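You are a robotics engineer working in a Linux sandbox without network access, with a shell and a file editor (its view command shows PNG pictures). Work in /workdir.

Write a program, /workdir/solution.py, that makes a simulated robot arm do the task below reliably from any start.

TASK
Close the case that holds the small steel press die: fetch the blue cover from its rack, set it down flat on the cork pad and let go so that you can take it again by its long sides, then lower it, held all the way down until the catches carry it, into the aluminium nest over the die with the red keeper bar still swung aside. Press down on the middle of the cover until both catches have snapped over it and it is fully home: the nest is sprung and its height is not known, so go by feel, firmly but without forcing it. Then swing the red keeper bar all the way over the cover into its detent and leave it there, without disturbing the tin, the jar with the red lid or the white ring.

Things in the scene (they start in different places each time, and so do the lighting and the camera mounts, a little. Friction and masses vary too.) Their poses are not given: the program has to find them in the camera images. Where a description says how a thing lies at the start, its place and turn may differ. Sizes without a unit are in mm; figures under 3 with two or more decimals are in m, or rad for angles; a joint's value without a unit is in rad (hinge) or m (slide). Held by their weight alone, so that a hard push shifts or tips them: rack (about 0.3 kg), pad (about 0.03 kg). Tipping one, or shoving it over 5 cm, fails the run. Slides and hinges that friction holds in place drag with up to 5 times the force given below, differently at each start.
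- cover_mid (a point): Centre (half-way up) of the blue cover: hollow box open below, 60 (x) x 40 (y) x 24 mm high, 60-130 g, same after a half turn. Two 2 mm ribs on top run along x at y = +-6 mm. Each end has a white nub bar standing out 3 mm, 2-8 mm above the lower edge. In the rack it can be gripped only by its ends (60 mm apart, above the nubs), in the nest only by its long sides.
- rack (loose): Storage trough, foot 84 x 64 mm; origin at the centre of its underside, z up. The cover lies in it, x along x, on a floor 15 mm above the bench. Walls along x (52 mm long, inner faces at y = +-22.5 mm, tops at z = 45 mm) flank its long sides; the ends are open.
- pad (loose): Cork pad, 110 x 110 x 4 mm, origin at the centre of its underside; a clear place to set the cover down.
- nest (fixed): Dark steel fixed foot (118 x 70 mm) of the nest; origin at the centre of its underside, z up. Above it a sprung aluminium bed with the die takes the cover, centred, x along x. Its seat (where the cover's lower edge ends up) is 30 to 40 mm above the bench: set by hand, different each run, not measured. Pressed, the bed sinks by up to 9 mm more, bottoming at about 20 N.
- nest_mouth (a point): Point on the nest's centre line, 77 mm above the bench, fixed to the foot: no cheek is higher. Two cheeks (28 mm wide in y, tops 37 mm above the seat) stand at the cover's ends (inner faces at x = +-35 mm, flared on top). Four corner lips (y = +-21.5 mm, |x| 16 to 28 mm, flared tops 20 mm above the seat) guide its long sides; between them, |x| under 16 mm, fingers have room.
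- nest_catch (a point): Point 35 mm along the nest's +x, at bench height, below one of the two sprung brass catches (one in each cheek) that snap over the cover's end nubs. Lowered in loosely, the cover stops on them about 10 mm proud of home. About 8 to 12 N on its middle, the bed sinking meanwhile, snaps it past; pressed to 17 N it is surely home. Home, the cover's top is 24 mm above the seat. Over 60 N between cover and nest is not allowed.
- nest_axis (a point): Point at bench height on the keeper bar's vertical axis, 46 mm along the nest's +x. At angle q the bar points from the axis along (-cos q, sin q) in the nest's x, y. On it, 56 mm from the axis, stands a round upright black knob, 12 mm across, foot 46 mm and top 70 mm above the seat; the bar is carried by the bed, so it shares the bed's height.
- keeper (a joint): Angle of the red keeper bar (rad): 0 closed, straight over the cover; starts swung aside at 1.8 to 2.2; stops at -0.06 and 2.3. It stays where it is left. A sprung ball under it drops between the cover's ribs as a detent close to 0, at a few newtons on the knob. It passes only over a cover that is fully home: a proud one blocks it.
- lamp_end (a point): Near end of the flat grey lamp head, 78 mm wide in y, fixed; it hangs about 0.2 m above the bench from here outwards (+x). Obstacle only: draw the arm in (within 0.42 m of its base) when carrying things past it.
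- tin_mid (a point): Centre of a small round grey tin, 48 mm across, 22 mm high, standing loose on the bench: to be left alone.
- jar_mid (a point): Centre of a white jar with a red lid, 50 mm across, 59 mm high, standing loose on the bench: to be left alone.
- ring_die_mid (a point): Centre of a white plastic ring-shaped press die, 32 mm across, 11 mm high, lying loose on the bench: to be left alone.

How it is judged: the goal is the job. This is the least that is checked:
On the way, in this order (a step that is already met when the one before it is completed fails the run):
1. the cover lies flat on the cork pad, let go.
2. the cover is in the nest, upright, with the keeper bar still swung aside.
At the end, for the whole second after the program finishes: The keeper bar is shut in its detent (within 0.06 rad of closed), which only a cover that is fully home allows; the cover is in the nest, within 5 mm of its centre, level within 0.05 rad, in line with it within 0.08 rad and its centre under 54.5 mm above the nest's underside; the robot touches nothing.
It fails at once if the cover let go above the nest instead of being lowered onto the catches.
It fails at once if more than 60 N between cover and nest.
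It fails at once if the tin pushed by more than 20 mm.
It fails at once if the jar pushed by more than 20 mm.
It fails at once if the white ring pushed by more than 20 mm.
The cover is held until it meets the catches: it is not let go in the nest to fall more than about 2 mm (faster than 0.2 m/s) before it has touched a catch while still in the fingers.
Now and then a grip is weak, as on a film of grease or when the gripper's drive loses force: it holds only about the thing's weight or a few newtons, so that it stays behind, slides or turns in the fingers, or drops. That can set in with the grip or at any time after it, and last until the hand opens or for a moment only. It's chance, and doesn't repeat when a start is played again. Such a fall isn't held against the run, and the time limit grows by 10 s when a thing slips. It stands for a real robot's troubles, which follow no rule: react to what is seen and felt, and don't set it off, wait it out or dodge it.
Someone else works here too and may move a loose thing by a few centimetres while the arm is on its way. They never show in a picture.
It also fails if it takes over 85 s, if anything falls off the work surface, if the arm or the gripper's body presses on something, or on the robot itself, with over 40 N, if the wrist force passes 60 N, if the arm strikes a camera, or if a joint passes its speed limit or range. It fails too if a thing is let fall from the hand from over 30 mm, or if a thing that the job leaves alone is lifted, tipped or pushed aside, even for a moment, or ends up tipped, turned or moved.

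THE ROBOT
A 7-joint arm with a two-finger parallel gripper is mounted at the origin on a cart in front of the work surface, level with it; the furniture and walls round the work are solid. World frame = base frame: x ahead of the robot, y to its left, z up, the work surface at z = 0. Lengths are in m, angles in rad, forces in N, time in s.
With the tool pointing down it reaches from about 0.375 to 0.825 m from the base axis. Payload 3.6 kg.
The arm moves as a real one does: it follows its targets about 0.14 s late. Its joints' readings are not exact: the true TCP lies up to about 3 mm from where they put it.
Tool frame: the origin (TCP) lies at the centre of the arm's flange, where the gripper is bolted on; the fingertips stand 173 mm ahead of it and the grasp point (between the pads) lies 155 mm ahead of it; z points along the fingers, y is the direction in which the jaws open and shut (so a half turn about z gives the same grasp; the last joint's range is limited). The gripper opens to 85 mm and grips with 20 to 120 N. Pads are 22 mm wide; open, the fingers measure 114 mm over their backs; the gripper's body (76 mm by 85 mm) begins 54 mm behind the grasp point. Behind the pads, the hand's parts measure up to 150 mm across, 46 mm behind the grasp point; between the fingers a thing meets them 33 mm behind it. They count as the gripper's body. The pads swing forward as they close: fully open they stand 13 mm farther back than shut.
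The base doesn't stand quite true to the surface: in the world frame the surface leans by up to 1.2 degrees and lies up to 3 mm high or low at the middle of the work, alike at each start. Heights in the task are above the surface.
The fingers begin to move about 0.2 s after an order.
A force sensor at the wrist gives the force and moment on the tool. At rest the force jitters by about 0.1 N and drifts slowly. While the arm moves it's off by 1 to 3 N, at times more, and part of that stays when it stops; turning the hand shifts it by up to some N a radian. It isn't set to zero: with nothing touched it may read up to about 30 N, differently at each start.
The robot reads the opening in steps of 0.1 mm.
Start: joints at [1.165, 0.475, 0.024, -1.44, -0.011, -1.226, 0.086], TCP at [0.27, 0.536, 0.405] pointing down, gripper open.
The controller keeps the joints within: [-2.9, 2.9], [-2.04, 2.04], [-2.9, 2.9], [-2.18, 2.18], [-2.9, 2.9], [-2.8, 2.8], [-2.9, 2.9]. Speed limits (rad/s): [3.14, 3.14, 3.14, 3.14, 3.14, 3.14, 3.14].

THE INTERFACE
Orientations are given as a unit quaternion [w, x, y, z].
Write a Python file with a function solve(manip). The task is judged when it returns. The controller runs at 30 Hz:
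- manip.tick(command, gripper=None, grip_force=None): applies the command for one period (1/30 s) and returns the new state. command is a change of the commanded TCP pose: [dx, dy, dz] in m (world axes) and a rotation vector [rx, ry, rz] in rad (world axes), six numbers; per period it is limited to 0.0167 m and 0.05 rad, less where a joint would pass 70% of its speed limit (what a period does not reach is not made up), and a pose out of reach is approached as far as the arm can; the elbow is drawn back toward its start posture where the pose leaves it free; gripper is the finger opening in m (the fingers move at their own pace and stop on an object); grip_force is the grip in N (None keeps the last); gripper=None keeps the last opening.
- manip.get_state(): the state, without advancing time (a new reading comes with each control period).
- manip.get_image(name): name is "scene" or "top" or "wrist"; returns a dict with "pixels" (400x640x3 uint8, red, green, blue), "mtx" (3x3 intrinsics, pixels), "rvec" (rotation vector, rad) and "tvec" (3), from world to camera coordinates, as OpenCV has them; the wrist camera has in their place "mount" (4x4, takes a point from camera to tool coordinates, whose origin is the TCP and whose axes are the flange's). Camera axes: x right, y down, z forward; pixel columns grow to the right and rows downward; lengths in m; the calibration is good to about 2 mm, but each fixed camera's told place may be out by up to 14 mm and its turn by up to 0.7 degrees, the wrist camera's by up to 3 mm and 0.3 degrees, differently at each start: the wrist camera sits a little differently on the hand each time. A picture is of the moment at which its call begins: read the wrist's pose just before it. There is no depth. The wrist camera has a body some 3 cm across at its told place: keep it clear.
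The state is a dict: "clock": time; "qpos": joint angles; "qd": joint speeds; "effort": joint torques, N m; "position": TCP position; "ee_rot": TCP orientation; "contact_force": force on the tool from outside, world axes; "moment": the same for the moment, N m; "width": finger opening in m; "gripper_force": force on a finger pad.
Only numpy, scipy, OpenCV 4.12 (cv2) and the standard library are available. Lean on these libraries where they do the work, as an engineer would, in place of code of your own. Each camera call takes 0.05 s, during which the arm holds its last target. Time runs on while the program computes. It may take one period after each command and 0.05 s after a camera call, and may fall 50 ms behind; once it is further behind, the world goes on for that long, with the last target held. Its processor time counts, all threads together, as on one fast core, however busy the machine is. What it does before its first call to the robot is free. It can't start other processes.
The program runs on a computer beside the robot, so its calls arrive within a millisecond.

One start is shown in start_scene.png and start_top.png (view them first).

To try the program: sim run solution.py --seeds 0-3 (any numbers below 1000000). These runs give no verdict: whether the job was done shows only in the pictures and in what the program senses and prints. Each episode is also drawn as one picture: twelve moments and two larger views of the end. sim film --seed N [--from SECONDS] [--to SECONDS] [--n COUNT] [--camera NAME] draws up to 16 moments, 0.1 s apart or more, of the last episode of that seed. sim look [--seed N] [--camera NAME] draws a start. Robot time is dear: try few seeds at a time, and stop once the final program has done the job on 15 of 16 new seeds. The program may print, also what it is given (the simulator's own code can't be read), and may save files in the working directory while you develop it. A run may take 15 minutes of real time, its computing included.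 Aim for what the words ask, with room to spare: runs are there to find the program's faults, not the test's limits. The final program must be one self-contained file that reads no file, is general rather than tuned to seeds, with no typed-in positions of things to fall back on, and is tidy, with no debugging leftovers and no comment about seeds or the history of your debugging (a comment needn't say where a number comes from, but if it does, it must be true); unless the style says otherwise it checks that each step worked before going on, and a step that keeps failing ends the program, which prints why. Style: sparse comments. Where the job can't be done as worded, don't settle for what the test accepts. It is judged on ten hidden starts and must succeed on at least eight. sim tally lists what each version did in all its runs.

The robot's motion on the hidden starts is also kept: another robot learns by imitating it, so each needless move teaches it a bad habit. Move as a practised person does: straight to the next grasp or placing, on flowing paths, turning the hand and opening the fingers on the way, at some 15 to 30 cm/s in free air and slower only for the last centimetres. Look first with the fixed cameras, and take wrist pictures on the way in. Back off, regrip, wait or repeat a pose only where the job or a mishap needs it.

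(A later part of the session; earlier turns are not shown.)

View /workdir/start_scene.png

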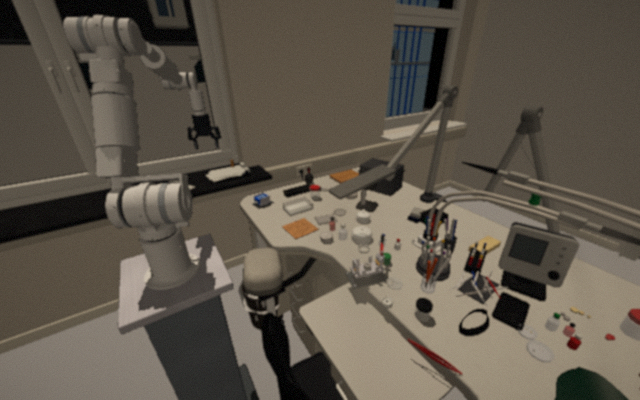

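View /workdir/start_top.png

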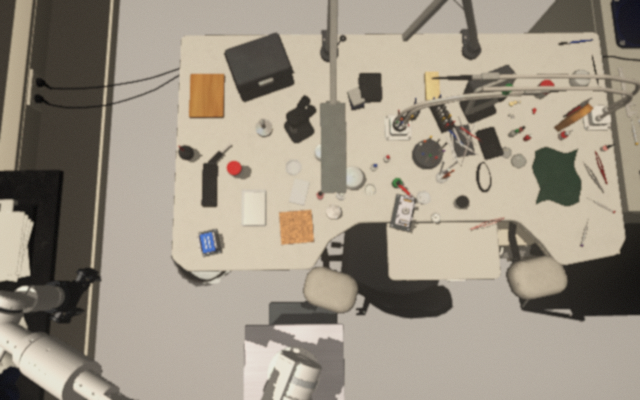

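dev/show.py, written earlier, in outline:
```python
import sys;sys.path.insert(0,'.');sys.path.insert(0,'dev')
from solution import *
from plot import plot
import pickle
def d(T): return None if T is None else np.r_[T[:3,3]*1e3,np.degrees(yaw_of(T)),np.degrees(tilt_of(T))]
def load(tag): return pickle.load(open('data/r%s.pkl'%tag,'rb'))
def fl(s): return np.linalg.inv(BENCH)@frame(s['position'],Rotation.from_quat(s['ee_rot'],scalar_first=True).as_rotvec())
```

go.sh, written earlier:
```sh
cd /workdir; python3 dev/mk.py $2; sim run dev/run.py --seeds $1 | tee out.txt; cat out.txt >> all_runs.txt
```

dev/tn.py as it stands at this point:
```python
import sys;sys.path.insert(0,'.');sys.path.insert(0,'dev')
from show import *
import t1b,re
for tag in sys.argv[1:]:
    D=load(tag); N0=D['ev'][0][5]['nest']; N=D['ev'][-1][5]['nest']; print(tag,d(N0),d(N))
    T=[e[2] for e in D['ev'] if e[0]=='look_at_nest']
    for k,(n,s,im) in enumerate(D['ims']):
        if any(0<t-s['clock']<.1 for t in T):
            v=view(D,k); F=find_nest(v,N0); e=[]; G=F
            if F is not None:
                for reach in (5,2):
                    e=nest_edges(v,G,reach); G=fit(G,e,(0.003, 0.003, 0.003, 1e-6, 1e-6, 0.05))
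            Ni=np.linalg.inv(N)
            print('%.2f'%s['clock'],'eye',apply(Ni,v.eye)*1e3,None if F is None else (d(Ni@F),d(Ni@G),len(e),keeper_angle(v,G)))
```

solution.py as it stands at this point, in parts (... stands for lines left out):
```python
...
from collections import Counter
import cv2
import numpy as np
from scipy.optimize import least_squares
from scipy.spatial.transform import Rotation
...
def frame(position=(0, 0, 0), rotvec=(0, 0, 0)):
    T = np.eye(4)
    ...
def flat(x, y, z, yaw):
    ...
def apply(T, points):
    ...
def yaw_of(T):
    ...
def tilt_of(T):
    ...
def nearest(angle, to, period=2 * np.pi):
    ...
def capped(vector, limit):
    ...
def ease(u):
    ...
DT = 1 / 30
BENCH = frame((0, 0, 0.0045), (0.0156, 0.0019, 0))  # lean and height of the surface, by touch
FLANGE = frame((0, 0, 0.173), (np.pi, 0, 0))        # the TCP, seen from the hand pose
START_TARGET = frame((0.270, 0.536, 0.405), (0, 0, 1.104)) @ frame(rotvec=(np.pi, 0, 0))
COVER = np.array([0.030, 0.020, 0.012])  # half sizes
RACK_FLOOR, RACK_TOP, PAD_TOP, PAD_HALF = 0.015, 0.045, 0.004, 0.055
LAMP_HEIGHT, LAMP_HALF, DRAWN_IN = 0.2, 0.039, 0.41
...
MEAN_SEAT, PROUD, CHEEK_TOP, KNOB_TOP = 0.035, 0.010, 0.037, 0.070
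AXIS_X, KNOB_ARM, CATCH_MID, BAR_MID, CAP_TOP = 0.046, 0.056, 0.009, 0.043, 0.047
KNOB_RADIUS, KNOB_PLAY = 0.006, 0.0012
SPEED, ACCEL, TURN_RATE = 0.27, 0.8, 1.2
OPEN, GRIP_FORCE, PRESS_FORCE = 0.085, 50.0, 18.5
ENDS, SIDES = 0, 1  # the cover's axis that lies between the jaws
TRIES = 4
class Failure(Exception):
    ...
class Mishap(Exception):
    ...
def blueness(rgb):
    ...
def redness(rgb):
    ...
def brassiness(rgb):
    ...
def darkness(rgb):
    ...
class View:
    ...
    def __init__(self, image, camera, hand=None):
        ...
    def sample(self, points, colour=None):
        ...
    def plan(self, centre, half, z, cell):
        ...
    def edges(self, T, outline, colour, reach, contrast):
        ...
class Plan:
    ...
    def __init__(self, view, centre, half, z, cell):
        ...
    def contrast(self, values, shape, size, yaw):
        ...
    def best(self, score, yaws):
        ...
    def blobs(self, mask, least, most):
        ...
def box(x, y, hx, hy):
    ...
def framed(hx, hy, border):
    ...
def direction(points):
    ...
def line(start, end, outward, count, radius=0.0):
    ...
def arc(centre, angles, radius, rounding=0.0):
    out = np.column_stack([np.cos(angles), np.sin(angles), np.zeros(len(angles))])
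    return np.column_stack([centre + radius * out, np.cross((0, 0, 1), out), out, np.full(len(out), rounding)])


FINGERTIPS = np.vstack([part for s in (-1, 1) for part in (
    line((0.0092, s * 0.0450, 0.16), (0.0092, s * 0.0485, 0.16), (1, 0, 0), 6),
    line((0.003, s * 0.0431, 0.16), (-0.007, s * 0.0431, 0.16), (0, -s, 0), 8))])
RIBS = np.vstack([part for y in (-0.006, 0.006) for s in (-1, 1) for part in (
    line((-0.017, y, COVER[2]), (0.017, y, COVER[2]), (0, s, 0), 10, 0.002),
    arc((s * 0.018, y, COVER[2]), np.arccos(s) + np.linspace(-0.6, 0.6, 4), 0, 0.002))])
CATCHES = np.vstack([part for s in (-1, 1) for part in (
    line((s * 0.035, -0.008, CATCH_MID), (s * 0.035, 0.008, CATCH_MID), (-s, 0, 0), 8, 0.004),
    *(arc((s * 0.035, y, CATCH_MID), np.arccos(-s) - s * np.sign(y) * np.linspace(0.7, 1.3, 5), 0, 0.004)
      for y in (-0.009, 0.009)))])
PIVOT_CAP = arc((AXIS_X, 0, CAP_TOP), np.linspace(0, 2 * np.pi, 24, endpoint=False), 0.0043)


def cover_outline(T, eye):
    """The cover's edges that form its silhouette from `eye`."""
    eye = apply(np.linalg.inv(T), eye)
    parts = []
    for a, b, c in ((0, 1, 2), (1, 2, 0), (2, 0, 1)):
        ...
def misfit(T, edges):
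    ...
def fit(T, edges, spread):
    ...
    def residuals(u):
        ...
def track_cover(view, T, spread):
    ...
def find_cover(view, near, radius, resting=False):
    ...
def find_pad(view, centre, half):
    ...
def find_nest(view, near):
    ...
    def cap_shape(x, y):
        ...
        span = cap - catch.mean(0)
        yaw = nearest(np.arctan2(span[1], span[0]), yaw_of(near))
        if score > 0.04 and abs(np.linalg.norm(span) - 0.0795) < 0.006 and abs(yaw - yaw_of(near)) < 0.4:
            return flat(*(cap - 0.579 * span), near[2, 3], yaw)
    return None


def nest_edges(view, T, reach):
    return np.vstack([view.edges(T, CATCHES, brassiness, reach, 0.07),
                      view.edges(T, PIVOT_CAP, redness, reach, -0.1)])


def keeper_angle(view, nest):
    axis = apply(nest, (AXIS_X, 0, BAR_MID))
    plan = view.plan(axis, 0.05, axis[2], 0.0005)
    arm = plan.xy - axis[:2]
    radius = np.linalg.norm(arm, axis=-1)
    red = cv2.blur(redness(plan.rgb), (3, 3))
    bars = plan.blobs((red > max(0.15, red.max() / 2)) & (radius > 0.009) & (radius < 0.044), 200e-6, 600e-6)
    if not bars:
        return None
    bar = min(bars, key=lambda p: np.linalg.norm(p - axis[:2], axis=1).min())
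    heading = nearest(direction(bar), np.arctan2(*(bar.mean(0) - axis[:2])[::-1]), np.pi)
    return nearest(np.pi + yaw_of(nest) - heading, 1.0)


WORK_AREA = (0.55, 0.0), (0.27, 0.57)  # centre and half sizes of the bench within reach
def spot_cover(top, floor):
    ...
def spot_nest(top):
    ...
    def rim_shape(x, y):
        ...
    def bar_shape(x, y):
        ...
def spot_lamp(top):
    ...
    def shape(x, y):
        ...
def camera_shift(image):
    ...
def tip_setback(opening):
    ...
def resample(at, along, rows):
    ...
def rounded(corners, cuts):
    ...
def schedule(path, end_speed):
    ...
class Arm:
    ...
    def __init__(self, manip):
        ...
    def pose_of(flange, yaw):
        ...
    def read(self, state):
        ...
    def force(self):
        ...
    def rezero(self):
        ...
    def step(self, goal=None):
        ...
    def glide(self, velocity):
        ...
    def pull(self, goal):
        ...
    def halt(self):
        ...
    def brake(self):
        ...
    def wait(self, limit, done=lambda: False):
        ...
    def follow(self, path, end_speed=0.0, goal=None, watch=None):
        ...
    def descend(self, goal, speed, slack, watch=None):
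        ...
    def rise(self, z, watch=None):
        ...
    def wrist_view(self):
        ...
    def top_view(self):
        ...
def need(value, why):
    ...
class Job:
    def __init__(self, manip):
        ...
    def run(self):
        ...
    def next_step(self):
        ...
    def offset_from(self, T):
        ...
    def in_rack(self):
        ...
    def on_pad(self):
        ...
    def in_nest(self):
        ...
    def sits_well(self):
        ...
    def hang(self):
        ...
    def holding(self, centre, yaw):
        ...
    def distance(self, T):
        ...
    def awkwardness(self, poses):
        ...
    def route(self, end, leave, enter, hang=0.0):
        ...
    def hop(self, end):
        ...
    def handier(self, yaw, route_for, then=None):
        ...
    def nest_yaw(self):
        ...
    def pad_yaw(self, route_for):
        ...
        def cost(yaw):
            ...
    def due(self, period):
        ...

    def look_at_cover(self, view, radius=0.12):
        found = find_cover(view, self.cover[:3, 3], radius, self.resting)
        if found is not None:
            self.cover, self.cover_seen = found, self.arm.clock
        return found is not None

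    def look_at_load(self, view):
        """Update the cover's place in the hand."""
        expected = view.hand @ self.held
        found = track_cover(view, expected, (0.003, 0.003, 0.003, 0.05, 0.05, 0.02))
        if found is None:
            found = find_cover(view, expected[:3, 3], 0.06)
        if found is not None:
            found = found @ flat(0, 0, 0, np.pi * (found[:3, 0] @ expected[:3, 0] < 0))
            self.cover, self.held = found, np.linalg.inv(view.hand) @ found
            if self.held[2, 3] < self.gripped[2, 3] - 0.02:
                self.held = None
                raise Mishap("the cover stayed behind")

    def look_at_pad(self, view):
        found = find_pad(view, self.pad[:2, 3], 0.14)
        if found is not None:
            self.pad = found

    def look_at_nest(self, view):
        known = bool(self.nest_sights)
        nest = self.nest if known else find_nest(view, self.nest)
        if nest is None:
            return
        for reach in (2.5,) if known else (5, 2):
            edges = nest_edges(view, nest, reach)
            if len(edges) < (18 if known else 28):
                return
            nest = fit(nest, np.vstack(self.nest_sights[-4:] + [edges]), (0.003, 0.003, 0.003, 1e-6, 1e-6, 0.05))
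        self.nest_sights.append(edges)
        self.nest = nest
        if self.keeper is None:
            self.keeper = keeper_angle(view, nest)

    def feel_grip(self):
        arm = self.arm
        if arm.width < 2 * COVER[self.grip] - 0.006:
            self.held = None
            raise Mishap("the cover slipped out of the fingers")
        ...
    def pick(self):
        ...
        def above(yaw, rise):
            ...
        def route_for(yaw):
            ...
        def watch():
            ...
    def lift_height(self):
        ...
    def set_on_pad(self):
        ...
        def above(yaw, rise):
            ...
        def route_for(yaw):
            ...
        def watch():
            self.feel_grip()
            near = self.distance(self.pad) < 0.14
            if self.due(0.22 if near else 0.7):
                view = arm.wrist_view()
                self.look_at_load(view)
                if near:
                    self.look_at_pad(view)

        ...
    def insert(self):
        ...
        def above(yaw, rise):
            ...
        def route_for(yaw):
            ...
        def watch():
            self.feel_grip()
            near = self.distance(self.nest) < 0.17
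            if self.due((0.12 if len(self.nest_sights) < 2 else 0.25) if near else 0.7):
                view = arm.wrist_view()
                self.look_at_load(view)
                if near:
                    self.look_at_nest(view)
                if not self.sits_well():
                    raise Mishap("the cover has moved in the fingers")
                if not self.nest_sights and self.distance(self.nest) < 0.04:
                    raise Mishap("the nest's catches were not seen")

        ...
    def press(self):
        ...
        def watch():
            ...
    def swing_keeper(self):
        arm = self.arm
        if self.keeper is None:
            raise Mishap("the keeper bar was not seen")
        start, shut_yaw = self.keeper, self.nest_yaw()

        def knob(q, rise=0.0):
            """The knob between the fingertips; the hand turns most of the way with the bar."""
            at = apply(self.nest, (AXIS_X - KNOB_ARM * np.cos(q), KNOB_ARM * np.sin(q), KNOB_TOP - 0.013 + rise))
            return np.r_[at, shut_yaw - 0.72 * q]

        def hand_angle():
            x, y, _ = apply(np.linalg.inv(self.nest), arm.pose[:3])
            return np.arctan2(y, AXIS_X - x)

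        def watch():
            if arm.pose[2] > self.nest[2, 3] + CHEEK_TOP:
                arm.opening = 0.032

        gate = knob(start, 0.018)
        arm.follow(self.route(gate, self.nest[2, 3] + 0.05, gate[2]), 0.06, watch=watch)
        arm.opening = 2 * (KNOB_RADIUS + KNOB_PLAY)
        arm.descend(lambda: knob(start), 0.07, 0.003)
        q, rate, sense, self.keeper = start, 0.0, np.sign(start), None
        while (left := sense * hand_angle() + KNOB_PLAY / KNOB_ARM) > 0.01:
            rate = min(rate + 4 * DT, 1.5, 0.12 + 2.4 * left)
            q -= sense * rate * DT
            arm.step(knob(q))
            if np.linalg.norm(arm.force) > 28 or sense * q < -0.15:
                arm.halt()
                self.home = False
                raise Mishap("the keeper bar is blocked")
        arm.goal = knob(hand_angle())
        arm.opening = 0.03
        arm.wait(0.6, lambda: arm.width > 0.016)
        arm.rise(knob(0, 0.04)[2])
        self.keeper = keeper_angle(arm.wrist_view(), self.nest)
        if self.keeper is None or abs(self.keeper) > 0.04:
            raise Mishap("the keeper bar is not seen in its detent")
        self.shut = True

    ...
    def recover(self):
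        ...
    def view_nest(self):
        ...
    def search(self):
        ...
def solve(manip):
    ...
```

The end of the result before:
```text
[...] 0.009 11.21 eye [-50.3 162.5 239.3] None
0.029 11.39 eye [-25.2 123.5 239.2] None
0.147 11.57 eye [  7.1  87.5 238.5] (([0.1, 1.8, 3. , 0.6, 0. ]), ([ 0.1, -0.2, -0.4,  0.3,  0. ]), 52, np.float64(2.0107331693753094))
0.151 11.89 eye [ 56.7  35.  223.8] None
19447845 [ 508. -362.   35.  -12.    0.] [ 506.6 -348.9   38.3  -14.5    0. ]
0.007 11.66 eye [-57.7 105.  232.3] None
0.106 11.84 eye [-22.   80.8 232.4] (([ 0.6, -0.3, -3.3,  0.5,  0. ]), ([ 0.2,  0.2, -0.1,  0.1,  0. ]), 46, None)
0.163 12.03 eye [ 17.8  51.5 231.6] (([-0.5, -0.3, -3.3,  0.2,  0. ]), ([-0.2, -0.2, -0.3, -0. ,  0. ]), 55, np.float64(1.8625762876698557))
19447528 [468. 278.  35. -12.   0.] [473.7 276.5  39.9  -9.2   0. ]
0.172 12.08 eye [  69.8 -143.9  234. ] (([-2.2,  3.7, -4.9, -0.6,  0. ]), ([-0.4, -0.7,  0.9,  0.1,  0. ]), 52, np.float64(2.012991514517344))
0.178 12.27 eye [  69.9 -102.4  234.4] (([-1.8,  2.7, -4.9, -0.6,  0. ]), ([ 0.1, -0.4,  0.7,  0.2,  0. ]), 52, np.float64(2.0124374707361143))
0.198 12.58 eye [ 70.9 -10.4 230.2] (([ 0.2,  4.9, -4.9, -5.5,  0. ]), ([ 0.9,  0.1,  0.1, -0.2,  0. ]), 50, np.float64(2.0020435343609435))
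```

```bash
cd /workdir; cat > dev/screw.py <<'E'
import sys;sys.path.insert(0,'.');sys.path.insert(0,'dev')
from show import *
np.set_printoptions(precision=2)
for tag in sys.argv[1:]:
    D=load(tag); N=D['ev'][-1][5]['nest'].copy(); N[2,3]=0
    T=[e[2] for e in D['ev'] if e[0]=='look_at_nest']
    E=[]
    for k,(n,s,im) in enumerate(D['ims']):
        if any(0<t-s['clock']<.1 for t in T):
            v=view(D,k)
            for sx in(-1,1):
                for sy in (-1,1):
                    e=v.edges(N,arc((sx*.052,sy*.028,.008),np.linspace(0,2*np.pi,12,endpoint=False),.0032),darkness,3,-.25)
                    if len(e)>=10: E.append(np.c_[e,np.full(len(e),sx),np.full(len(e),sy)])
    E=np.vstack(E); c=np.c_[E[:,8]*.052,E[:,9]*.028,np.full(len(E),.008)]; u=(E[:,:3]-c)/.0032
    def res(x):
        e=E[:,:8].copy(); e[:,:3]=np.c_[E[:,8]*x[0],E[:,9]*x[1],np.full(len(E),x[2])]+u*x[3]
        return misfit(N@flat(x[4],x[5],0,x[6]),e)
    r=least_squares(res,[.052,.028,.008,.0032,0,0,0],loss='soft_l1',f_scale=.3,x_scale=.001);print(tag,len(E),r.x*1e3,np.median(abs(r.fun)))
E
python3 dev/screw.py 19234257 19447484 19447353 19447845 19447528
```

```text
19234257 68 [51.78 27.97  7.82  3.57  0.18  0.48 -2.05] 0.26421581925183496
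19447484 204 [51.69 28.06  9.15  3.58  0.07  0.04  0.65] 0.23828886194475607
19447353 106 [51.71 27.99  8.99  3.29  0.1   0.37 -7.22] 0.3285346727860849
19447845 56 [51.59 27.67  9.05  3.53 -0.11  0.93 -3.37] 0.1634113443707709
19447528 82 [52.11 27.86  9.07  3.39  0.06 -0.12  3.64] 0.2255076844202527
```

```bash
cd /workdir; python3 - <<'E'
s=open('solution.py').read()
a=s.index('def nest_edges');b=s.index('def keeper_angle')
s=s[:a]+'''def nest_edges(view, T, reach):
    screws = view.edges(flat(*T[:2, 3], 0, yaw_of(T)), SCREWS, darkness, reach, -0.25)
    screws[:, 6] -= screws[:, 2] * screws[:, 5]  # they are in the foot, so say nothing of the seat's height
    screws[:, 5] = 0
    return np.vstack([view.edges(T, CATCHES, brassiness, reach, 0.07),
                      view.edges(T, PIVOT_CAP, redness, reach, -0.1), screws])


'''+s[b:]
s=s.replace('''PIVOT_CAP = arc((AXIS_X, 0, CAP_TOP), np.linspace(0, 2 * np.pi, 24, endpoint=False), 0.0043)
''','''PIVOT_CAP = arc((AXIS_X, 0, CAP_TOP), np.radians(np.arange(0, 360, 15)), 0.0043)
SCREWS = np.vstack([arc((x, y, 0.009), np.radians(np.arange(0, 360, 40)), 0.0035)
                    for x in (-0.0518, 0.0518) for y in (-0.028, 0.028)])
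''')
a=s.index('    def look_at_nest');b=s.index('        if self.keeper is None:\n            self.keeper = keeper_angle(view, nest)')
s=s[:a]+'''    def look_at_nest(self, view):
        nest = self.nest if self.nest_sights else find_nest(view, self.nest)
        if nest is None:
            return
        for reach in (3, 2) if self.nest_sights else (6, 3, 2):
            edges = nest_edges(view, nest, reach)
            if len(edges) < 20:
                return
            nest = fit(nest, np.vstack(self.nest_sights[-4:] + [edges]), (0.003, 0.003, 0.003, 1e-6, 1e-6, 0.05))
        good = abs(misfit(nest, edges)) < 1
        if good.sum() < (20 if self.nest_sights else 42):
            return
        self.nest_sights.append(edges[good])
        self.nest = nest
'''+s[b:]
s=s.replace('''        if self.keeper is None:
            self.keeper = keeper_angle(view, nest)
''','''        self.keeper = keeper_angle(view, nest) or self.keeper
''')
open('solution.py','w').write(s)
E
sed -i 's/for reach in (5,2)/for reach in (6,3,2)/; s/len(e),keeper/(abs(misfit(G,e))<1).sum(),len(e),keeper/' dev/tn.py;python3 dev/tn.py 19234257 19447484 19447353 19447845 19447528 | sed 's/array//g;s/np.\(int\|float\)64//g' | grep -v None$
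```

```bash
cd /workdir; cat > dev/summ.py <<'E'
import sys;sys.path.insert(0,'.');sys.path.insert(0,'dev')
from show import *
import re
txt=open('out.txt').read()
for seed,tag in re.findall(r'seed (\d+): .*?rec (\d+)',txt,re.S):
    D=load(tag);E=D['ev'];S=E[-1][5]
    t=np.array([l[0]['clock'] for l in D['log']]);F=np.array([l[0]['contact_force']-l[3] for l in D['log']]);sq=np.array([l[0]['gripper_force'] for l in D['log']])
    out=[]
    for n,a,b,r,c,s,p,_ in E:
        m=(t>a+.3)&(t<=b+.01)
        if not n.startswith('look') and m.any(): out.append('%s %.1fs xy%.0f z%.0f'%(n[:5],b-a,np.linalg.norm(F[m,:2],axis=1).max(),F[m,2].max()))
    ll=[e for e in E if e[0]=='look_at_load']
    N=[d(e[5]['nest']) for e in E if e[0]=='look_at_nest']; N=[n for n in N if abs(n[2]-35)>1e-6]
    print(seed,tag,'|'.join(out),'q=%s'%(None if S['keeper'] is None else round(S['keeper'],3)))
    if ll and N: print('     rest',d(np.linalg.inv(S['nest'])@ll[-1][5]['cover']),'held',d(ll[-1][5]['held']),'nest',N[-1],'first-last',N[0]-N[-1],len(N))
E
bash dev/go.sh 5-10 | grep -v drawn; python3 dev/summ.py
```

```text
19234257 [ 516. -378.   35.  -24.    0.] [ 509.6 -375.    34.3  -28.3    0. ]
0.161 9.97 eye [ -1.3  66.7 239.4] (([-0. ,  0.9,  0.7,  0.1,  0. ]), ([0.1, 0.3, 0.5, 0.1, 0. ]), (73), 74, (2.069035975444593))
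19447484 [444. 274.  35. -24.   0.] [436.1 265.5  39.7 -22.4   0. ]
0.179 12.24 eye [127.7 -86.6 232.4] (([-3.9,  7.7, -4.7, -6.4,  0. ]), ([-0.5,  2.5,  1.3, -3.2,  0. ]), (42), 54, (1.832575922406689))
0.159 12.43 eye [107.9 -39.  231.6] (([-3.5,  2.4, -4.7, -1.1,  0. ]), ([-0.2,  0.3,  1.4,  0.1,  0. ]), (52), 54, (1.8906437715290023))
0.194 13.88 eye [ 23.4  33.6 238.7] (([-0.6, -0.3, -4.7, -0.2,  0. ]), ([-0.1,  0.1,  0.3,  0. ,  0. ]), (88), 88, (1.8830772879986943))
0.191 13.96 eye [ 23.5  33.3 238.5] (([-0.5, -0.3, -4.7, -0.3,  0. ]), ([-0.1,  0.1,  0.3, -0. ,  0. ]), (89), 89, (1.8825811711833729))
0.195 14.28 eye [ 26.   31.2 252.8] (([-0.5, -0.2, -4.7, -0.3,  0. ]), ([0.2, 0.1, 0.8, 0.1, 0. ]), (92), 94, (1.8845701766143268))
19447353 [ 492. -326.   35.  -12.    0.] [ 505.9 -347.6   32.    -6.6    0. ]
0.147 11.57 eye [  7.1  87.5 238.5] (([0.1, 1.8, 3. , 0.6, 0. ]), ([0.1, 0.1, 0.1, 0.1, 0. ]), (69), 70, (2.0059457697184846))
19447845 [ 508. -362.   35.  -12.    0.] [ 506.6 -348.9   38.3  -14.5    0. ]
0.106 11.84 eye [-22.   80.8 232.4] (([ 0.6, -0.3, -3.3,  0.5,  0. ]), ([ 0. ,  0.5,  0.5, -0. ,  0. ]), (68), 68, None)
0.163 12.03 eye [ 17.8  51.5 231.6] (([-0.5, -0.3, -3.3,  0.2,  0. ]), ([-0.2, -0. ,  0.3, -0.1,  0. ]), (72), 73, (1.8612080134759776))
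19447528 [468. 278.  35. -12.   0.] [473.7 276.5  39.9  -9.2   0. ]
0.172 12.08 eye [  69.8 -143.9  234. ] (([-2.2,  3.7, -4.9, -0.6,  0. ]), ([-0.6, -0.1,  0.1,  0.2,  0. ]), (76), 82, (2.013614807651193))
0.178 12.27 eye [  69.9 -102.4  234.4] (([-1.8,  2.7, -4.9, -0.6,  0. ]), ([ 0. , -0.2,  0.4,  0.2,  0. ]), (80), 83, (2.0139546336270846))
0.198 12.58 eye [ 70.9 -10.4 230.2] (([ 0.2,  4.9, -4.9, -5.5,  0. ]), ([ 1.1,  0.4,  0.7, -0.5,  0. ]), (54), 54, (1.9985088032986273))
```

```text
seed 5: ran (21.97 s, 0.16 s of it while the program computed)
  peaks (forces smoothed over 0.04 s; joint_speed as a share of its limit): {'wrist_N': 19.54, 'joint_speed': 0.39}
  printed:
    rec 19618564
    The case is closed.
seed 6: ran (25.39 s, 0.17 s of it while the program computed)
  peaks (forces smoothed over 0.04 s; joint_speed as a share of its limit): {'wrist_N': 19.62, 'joint_speed': 0.41}
  printed:
    rec 19618810
    insert: the nest's catches were not seen
    The case is closed.
seed 7: ran (20.07 s, 0.08 s of it while the program computed)
  peaks (forces smoothed over 0.04 s; joint_speed as a share of its limit): {'wrist_N': 19.61, 'joint_speed': 0.4}
  printed:
    rec 19618662
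    The case is closed.
seed 8: ran (23.12 s, 0.17 s of it while the program computed)
  peaks (forces smoothed over 0.04 s; joint_speed as a share of its limit): {'wrist_N': 24.52, 'joint_speed': 0.45}; upsets: ['pad was moved 16 mm at 7.5 s']
  printed:
    rec 19618360
    The case is closed.
seed 9: ran (20.36 s, 0.07 s of it while the program computed)
  peaks (forces smoothed over 0.04 s; joint_speed as a share of its limit): {'wrist_N': 20.48, 'joint_speed': 0.4}; upsets: ['pad was moved 22 mm at 3.7 s']
  printed:
    rec 19662720
    The case is closed.
seed 10: ran (20.0 s, 0.13 s of it while the program computed)
  peaks (forces smoothed over 0.04 s; joint_speed as a share of its limit): {'wrist_N': 20.04, 'joint_speed': 0.4}
  printed:
    rec 19666028
    The case is closed.
6 run
5 19618564 pick 2.5s xy2 z2|set_o 4.7s xy5 z18|pick 2.3s xy1 z1|inser 4.4s xy7 z5|press 1.8s xy4 z19|swing 4.7s xy7 z2 q=-0.012
     rest [ 0.3 -0.2 18.8 -0.1  0.9] held [ 0.1 -0.  10.3 -0.   0.9] nest [434.4  21.8  41.6 -19.1   0. ] first-last [-0.3 -0.2  0.4 -0.1  0. ] 3
6 19618810 pick 4.8s xy4 z6|set_o 4.3s xy6 z3|pick 2.3s xy4 z12|inser 1.8s xy2 z3|recov 1.3s xy4 z2|inser 2.8s xy5 z5|press 1.8s xy3 z19|swing 4.8s xy7 z2 q=0.012
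     rest [-0.6  0.  19.2  0.1  0.4] held [-0.1 -0.   5.5  0.1  0.5] nest [433.3 -26.8  39.5  11.7   0. ] first-last [ 0.   0.   0.1  0.  -0. ] 4
7 19618662 pick 2.7s xy3 z2|set_o 2.9s xy3 z13|pick 2.3s xy3 z19|inser 4.2s xy8 z7|press 1.8s xy2 z18|swing 4.6s xy7 z2 q=0.009
     rest [-0.9  0.1 19.2 -0.2  0.3] held [-0.6  0.1  4.7  0.1  0.3] nest [ 509.2 -349.7   36.1  -16.9    0. ] first-last [0.2 0.2 0.  0.1 0. ] 2
8 19618360 pick 4.8s xy5 z1|set_o 4.5s xy5 z26|pick 2.3s xy2 z1|inser 3.6s xy5 z5|press 1.8s xy3 z19|swing 4.6s xy5 z2 q=-0.029
     rest [-0.8 -1.6 19.3  0.4  0.3] held [-0.6 -0.1  3.7  0.1  0.4] nest [465.   13.3  37.2 -18.2   0. ] first-last [ 0.2  0.1  0.1  0.  -0. ] 3
9 19662720 pick 2.7s xy3 z3|set_o 2.8s xy3 z12|pick 2.2s xy5 z17|inser 4.5s xy5 z5|press 1.9s xy5 z19|swing 4.6s xy8 z3 q=-0.004
     rest [-1.6 -0.2 17.5 -0.   0.1] held [-0.9 -0.   3.9  0.   0.3] nest [ 517.8 -375.5   39.9  -25.9    0. ] first-last [ 0.2  0.2  0.7  0.2 -0. ] 2
10 19666028 pick 2.5s xy2 z3|set_o 3.1s xy5 z12|pick 2.2s xy4 z20|inser 4.3s xy5 z8|press 1.9s xy7 z19|swing 4.5s xy10 z3 q=0.012
     rest [-1.2  0.  18.7  0.1  0.4] held [-0.6 -0.   4.7  0.2  0.4] nest [ 519.3 -377.2   34.8  -14.7    0. ] first-last [ 0.2  0.2  0.1  0.1 -0. ] 2
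```

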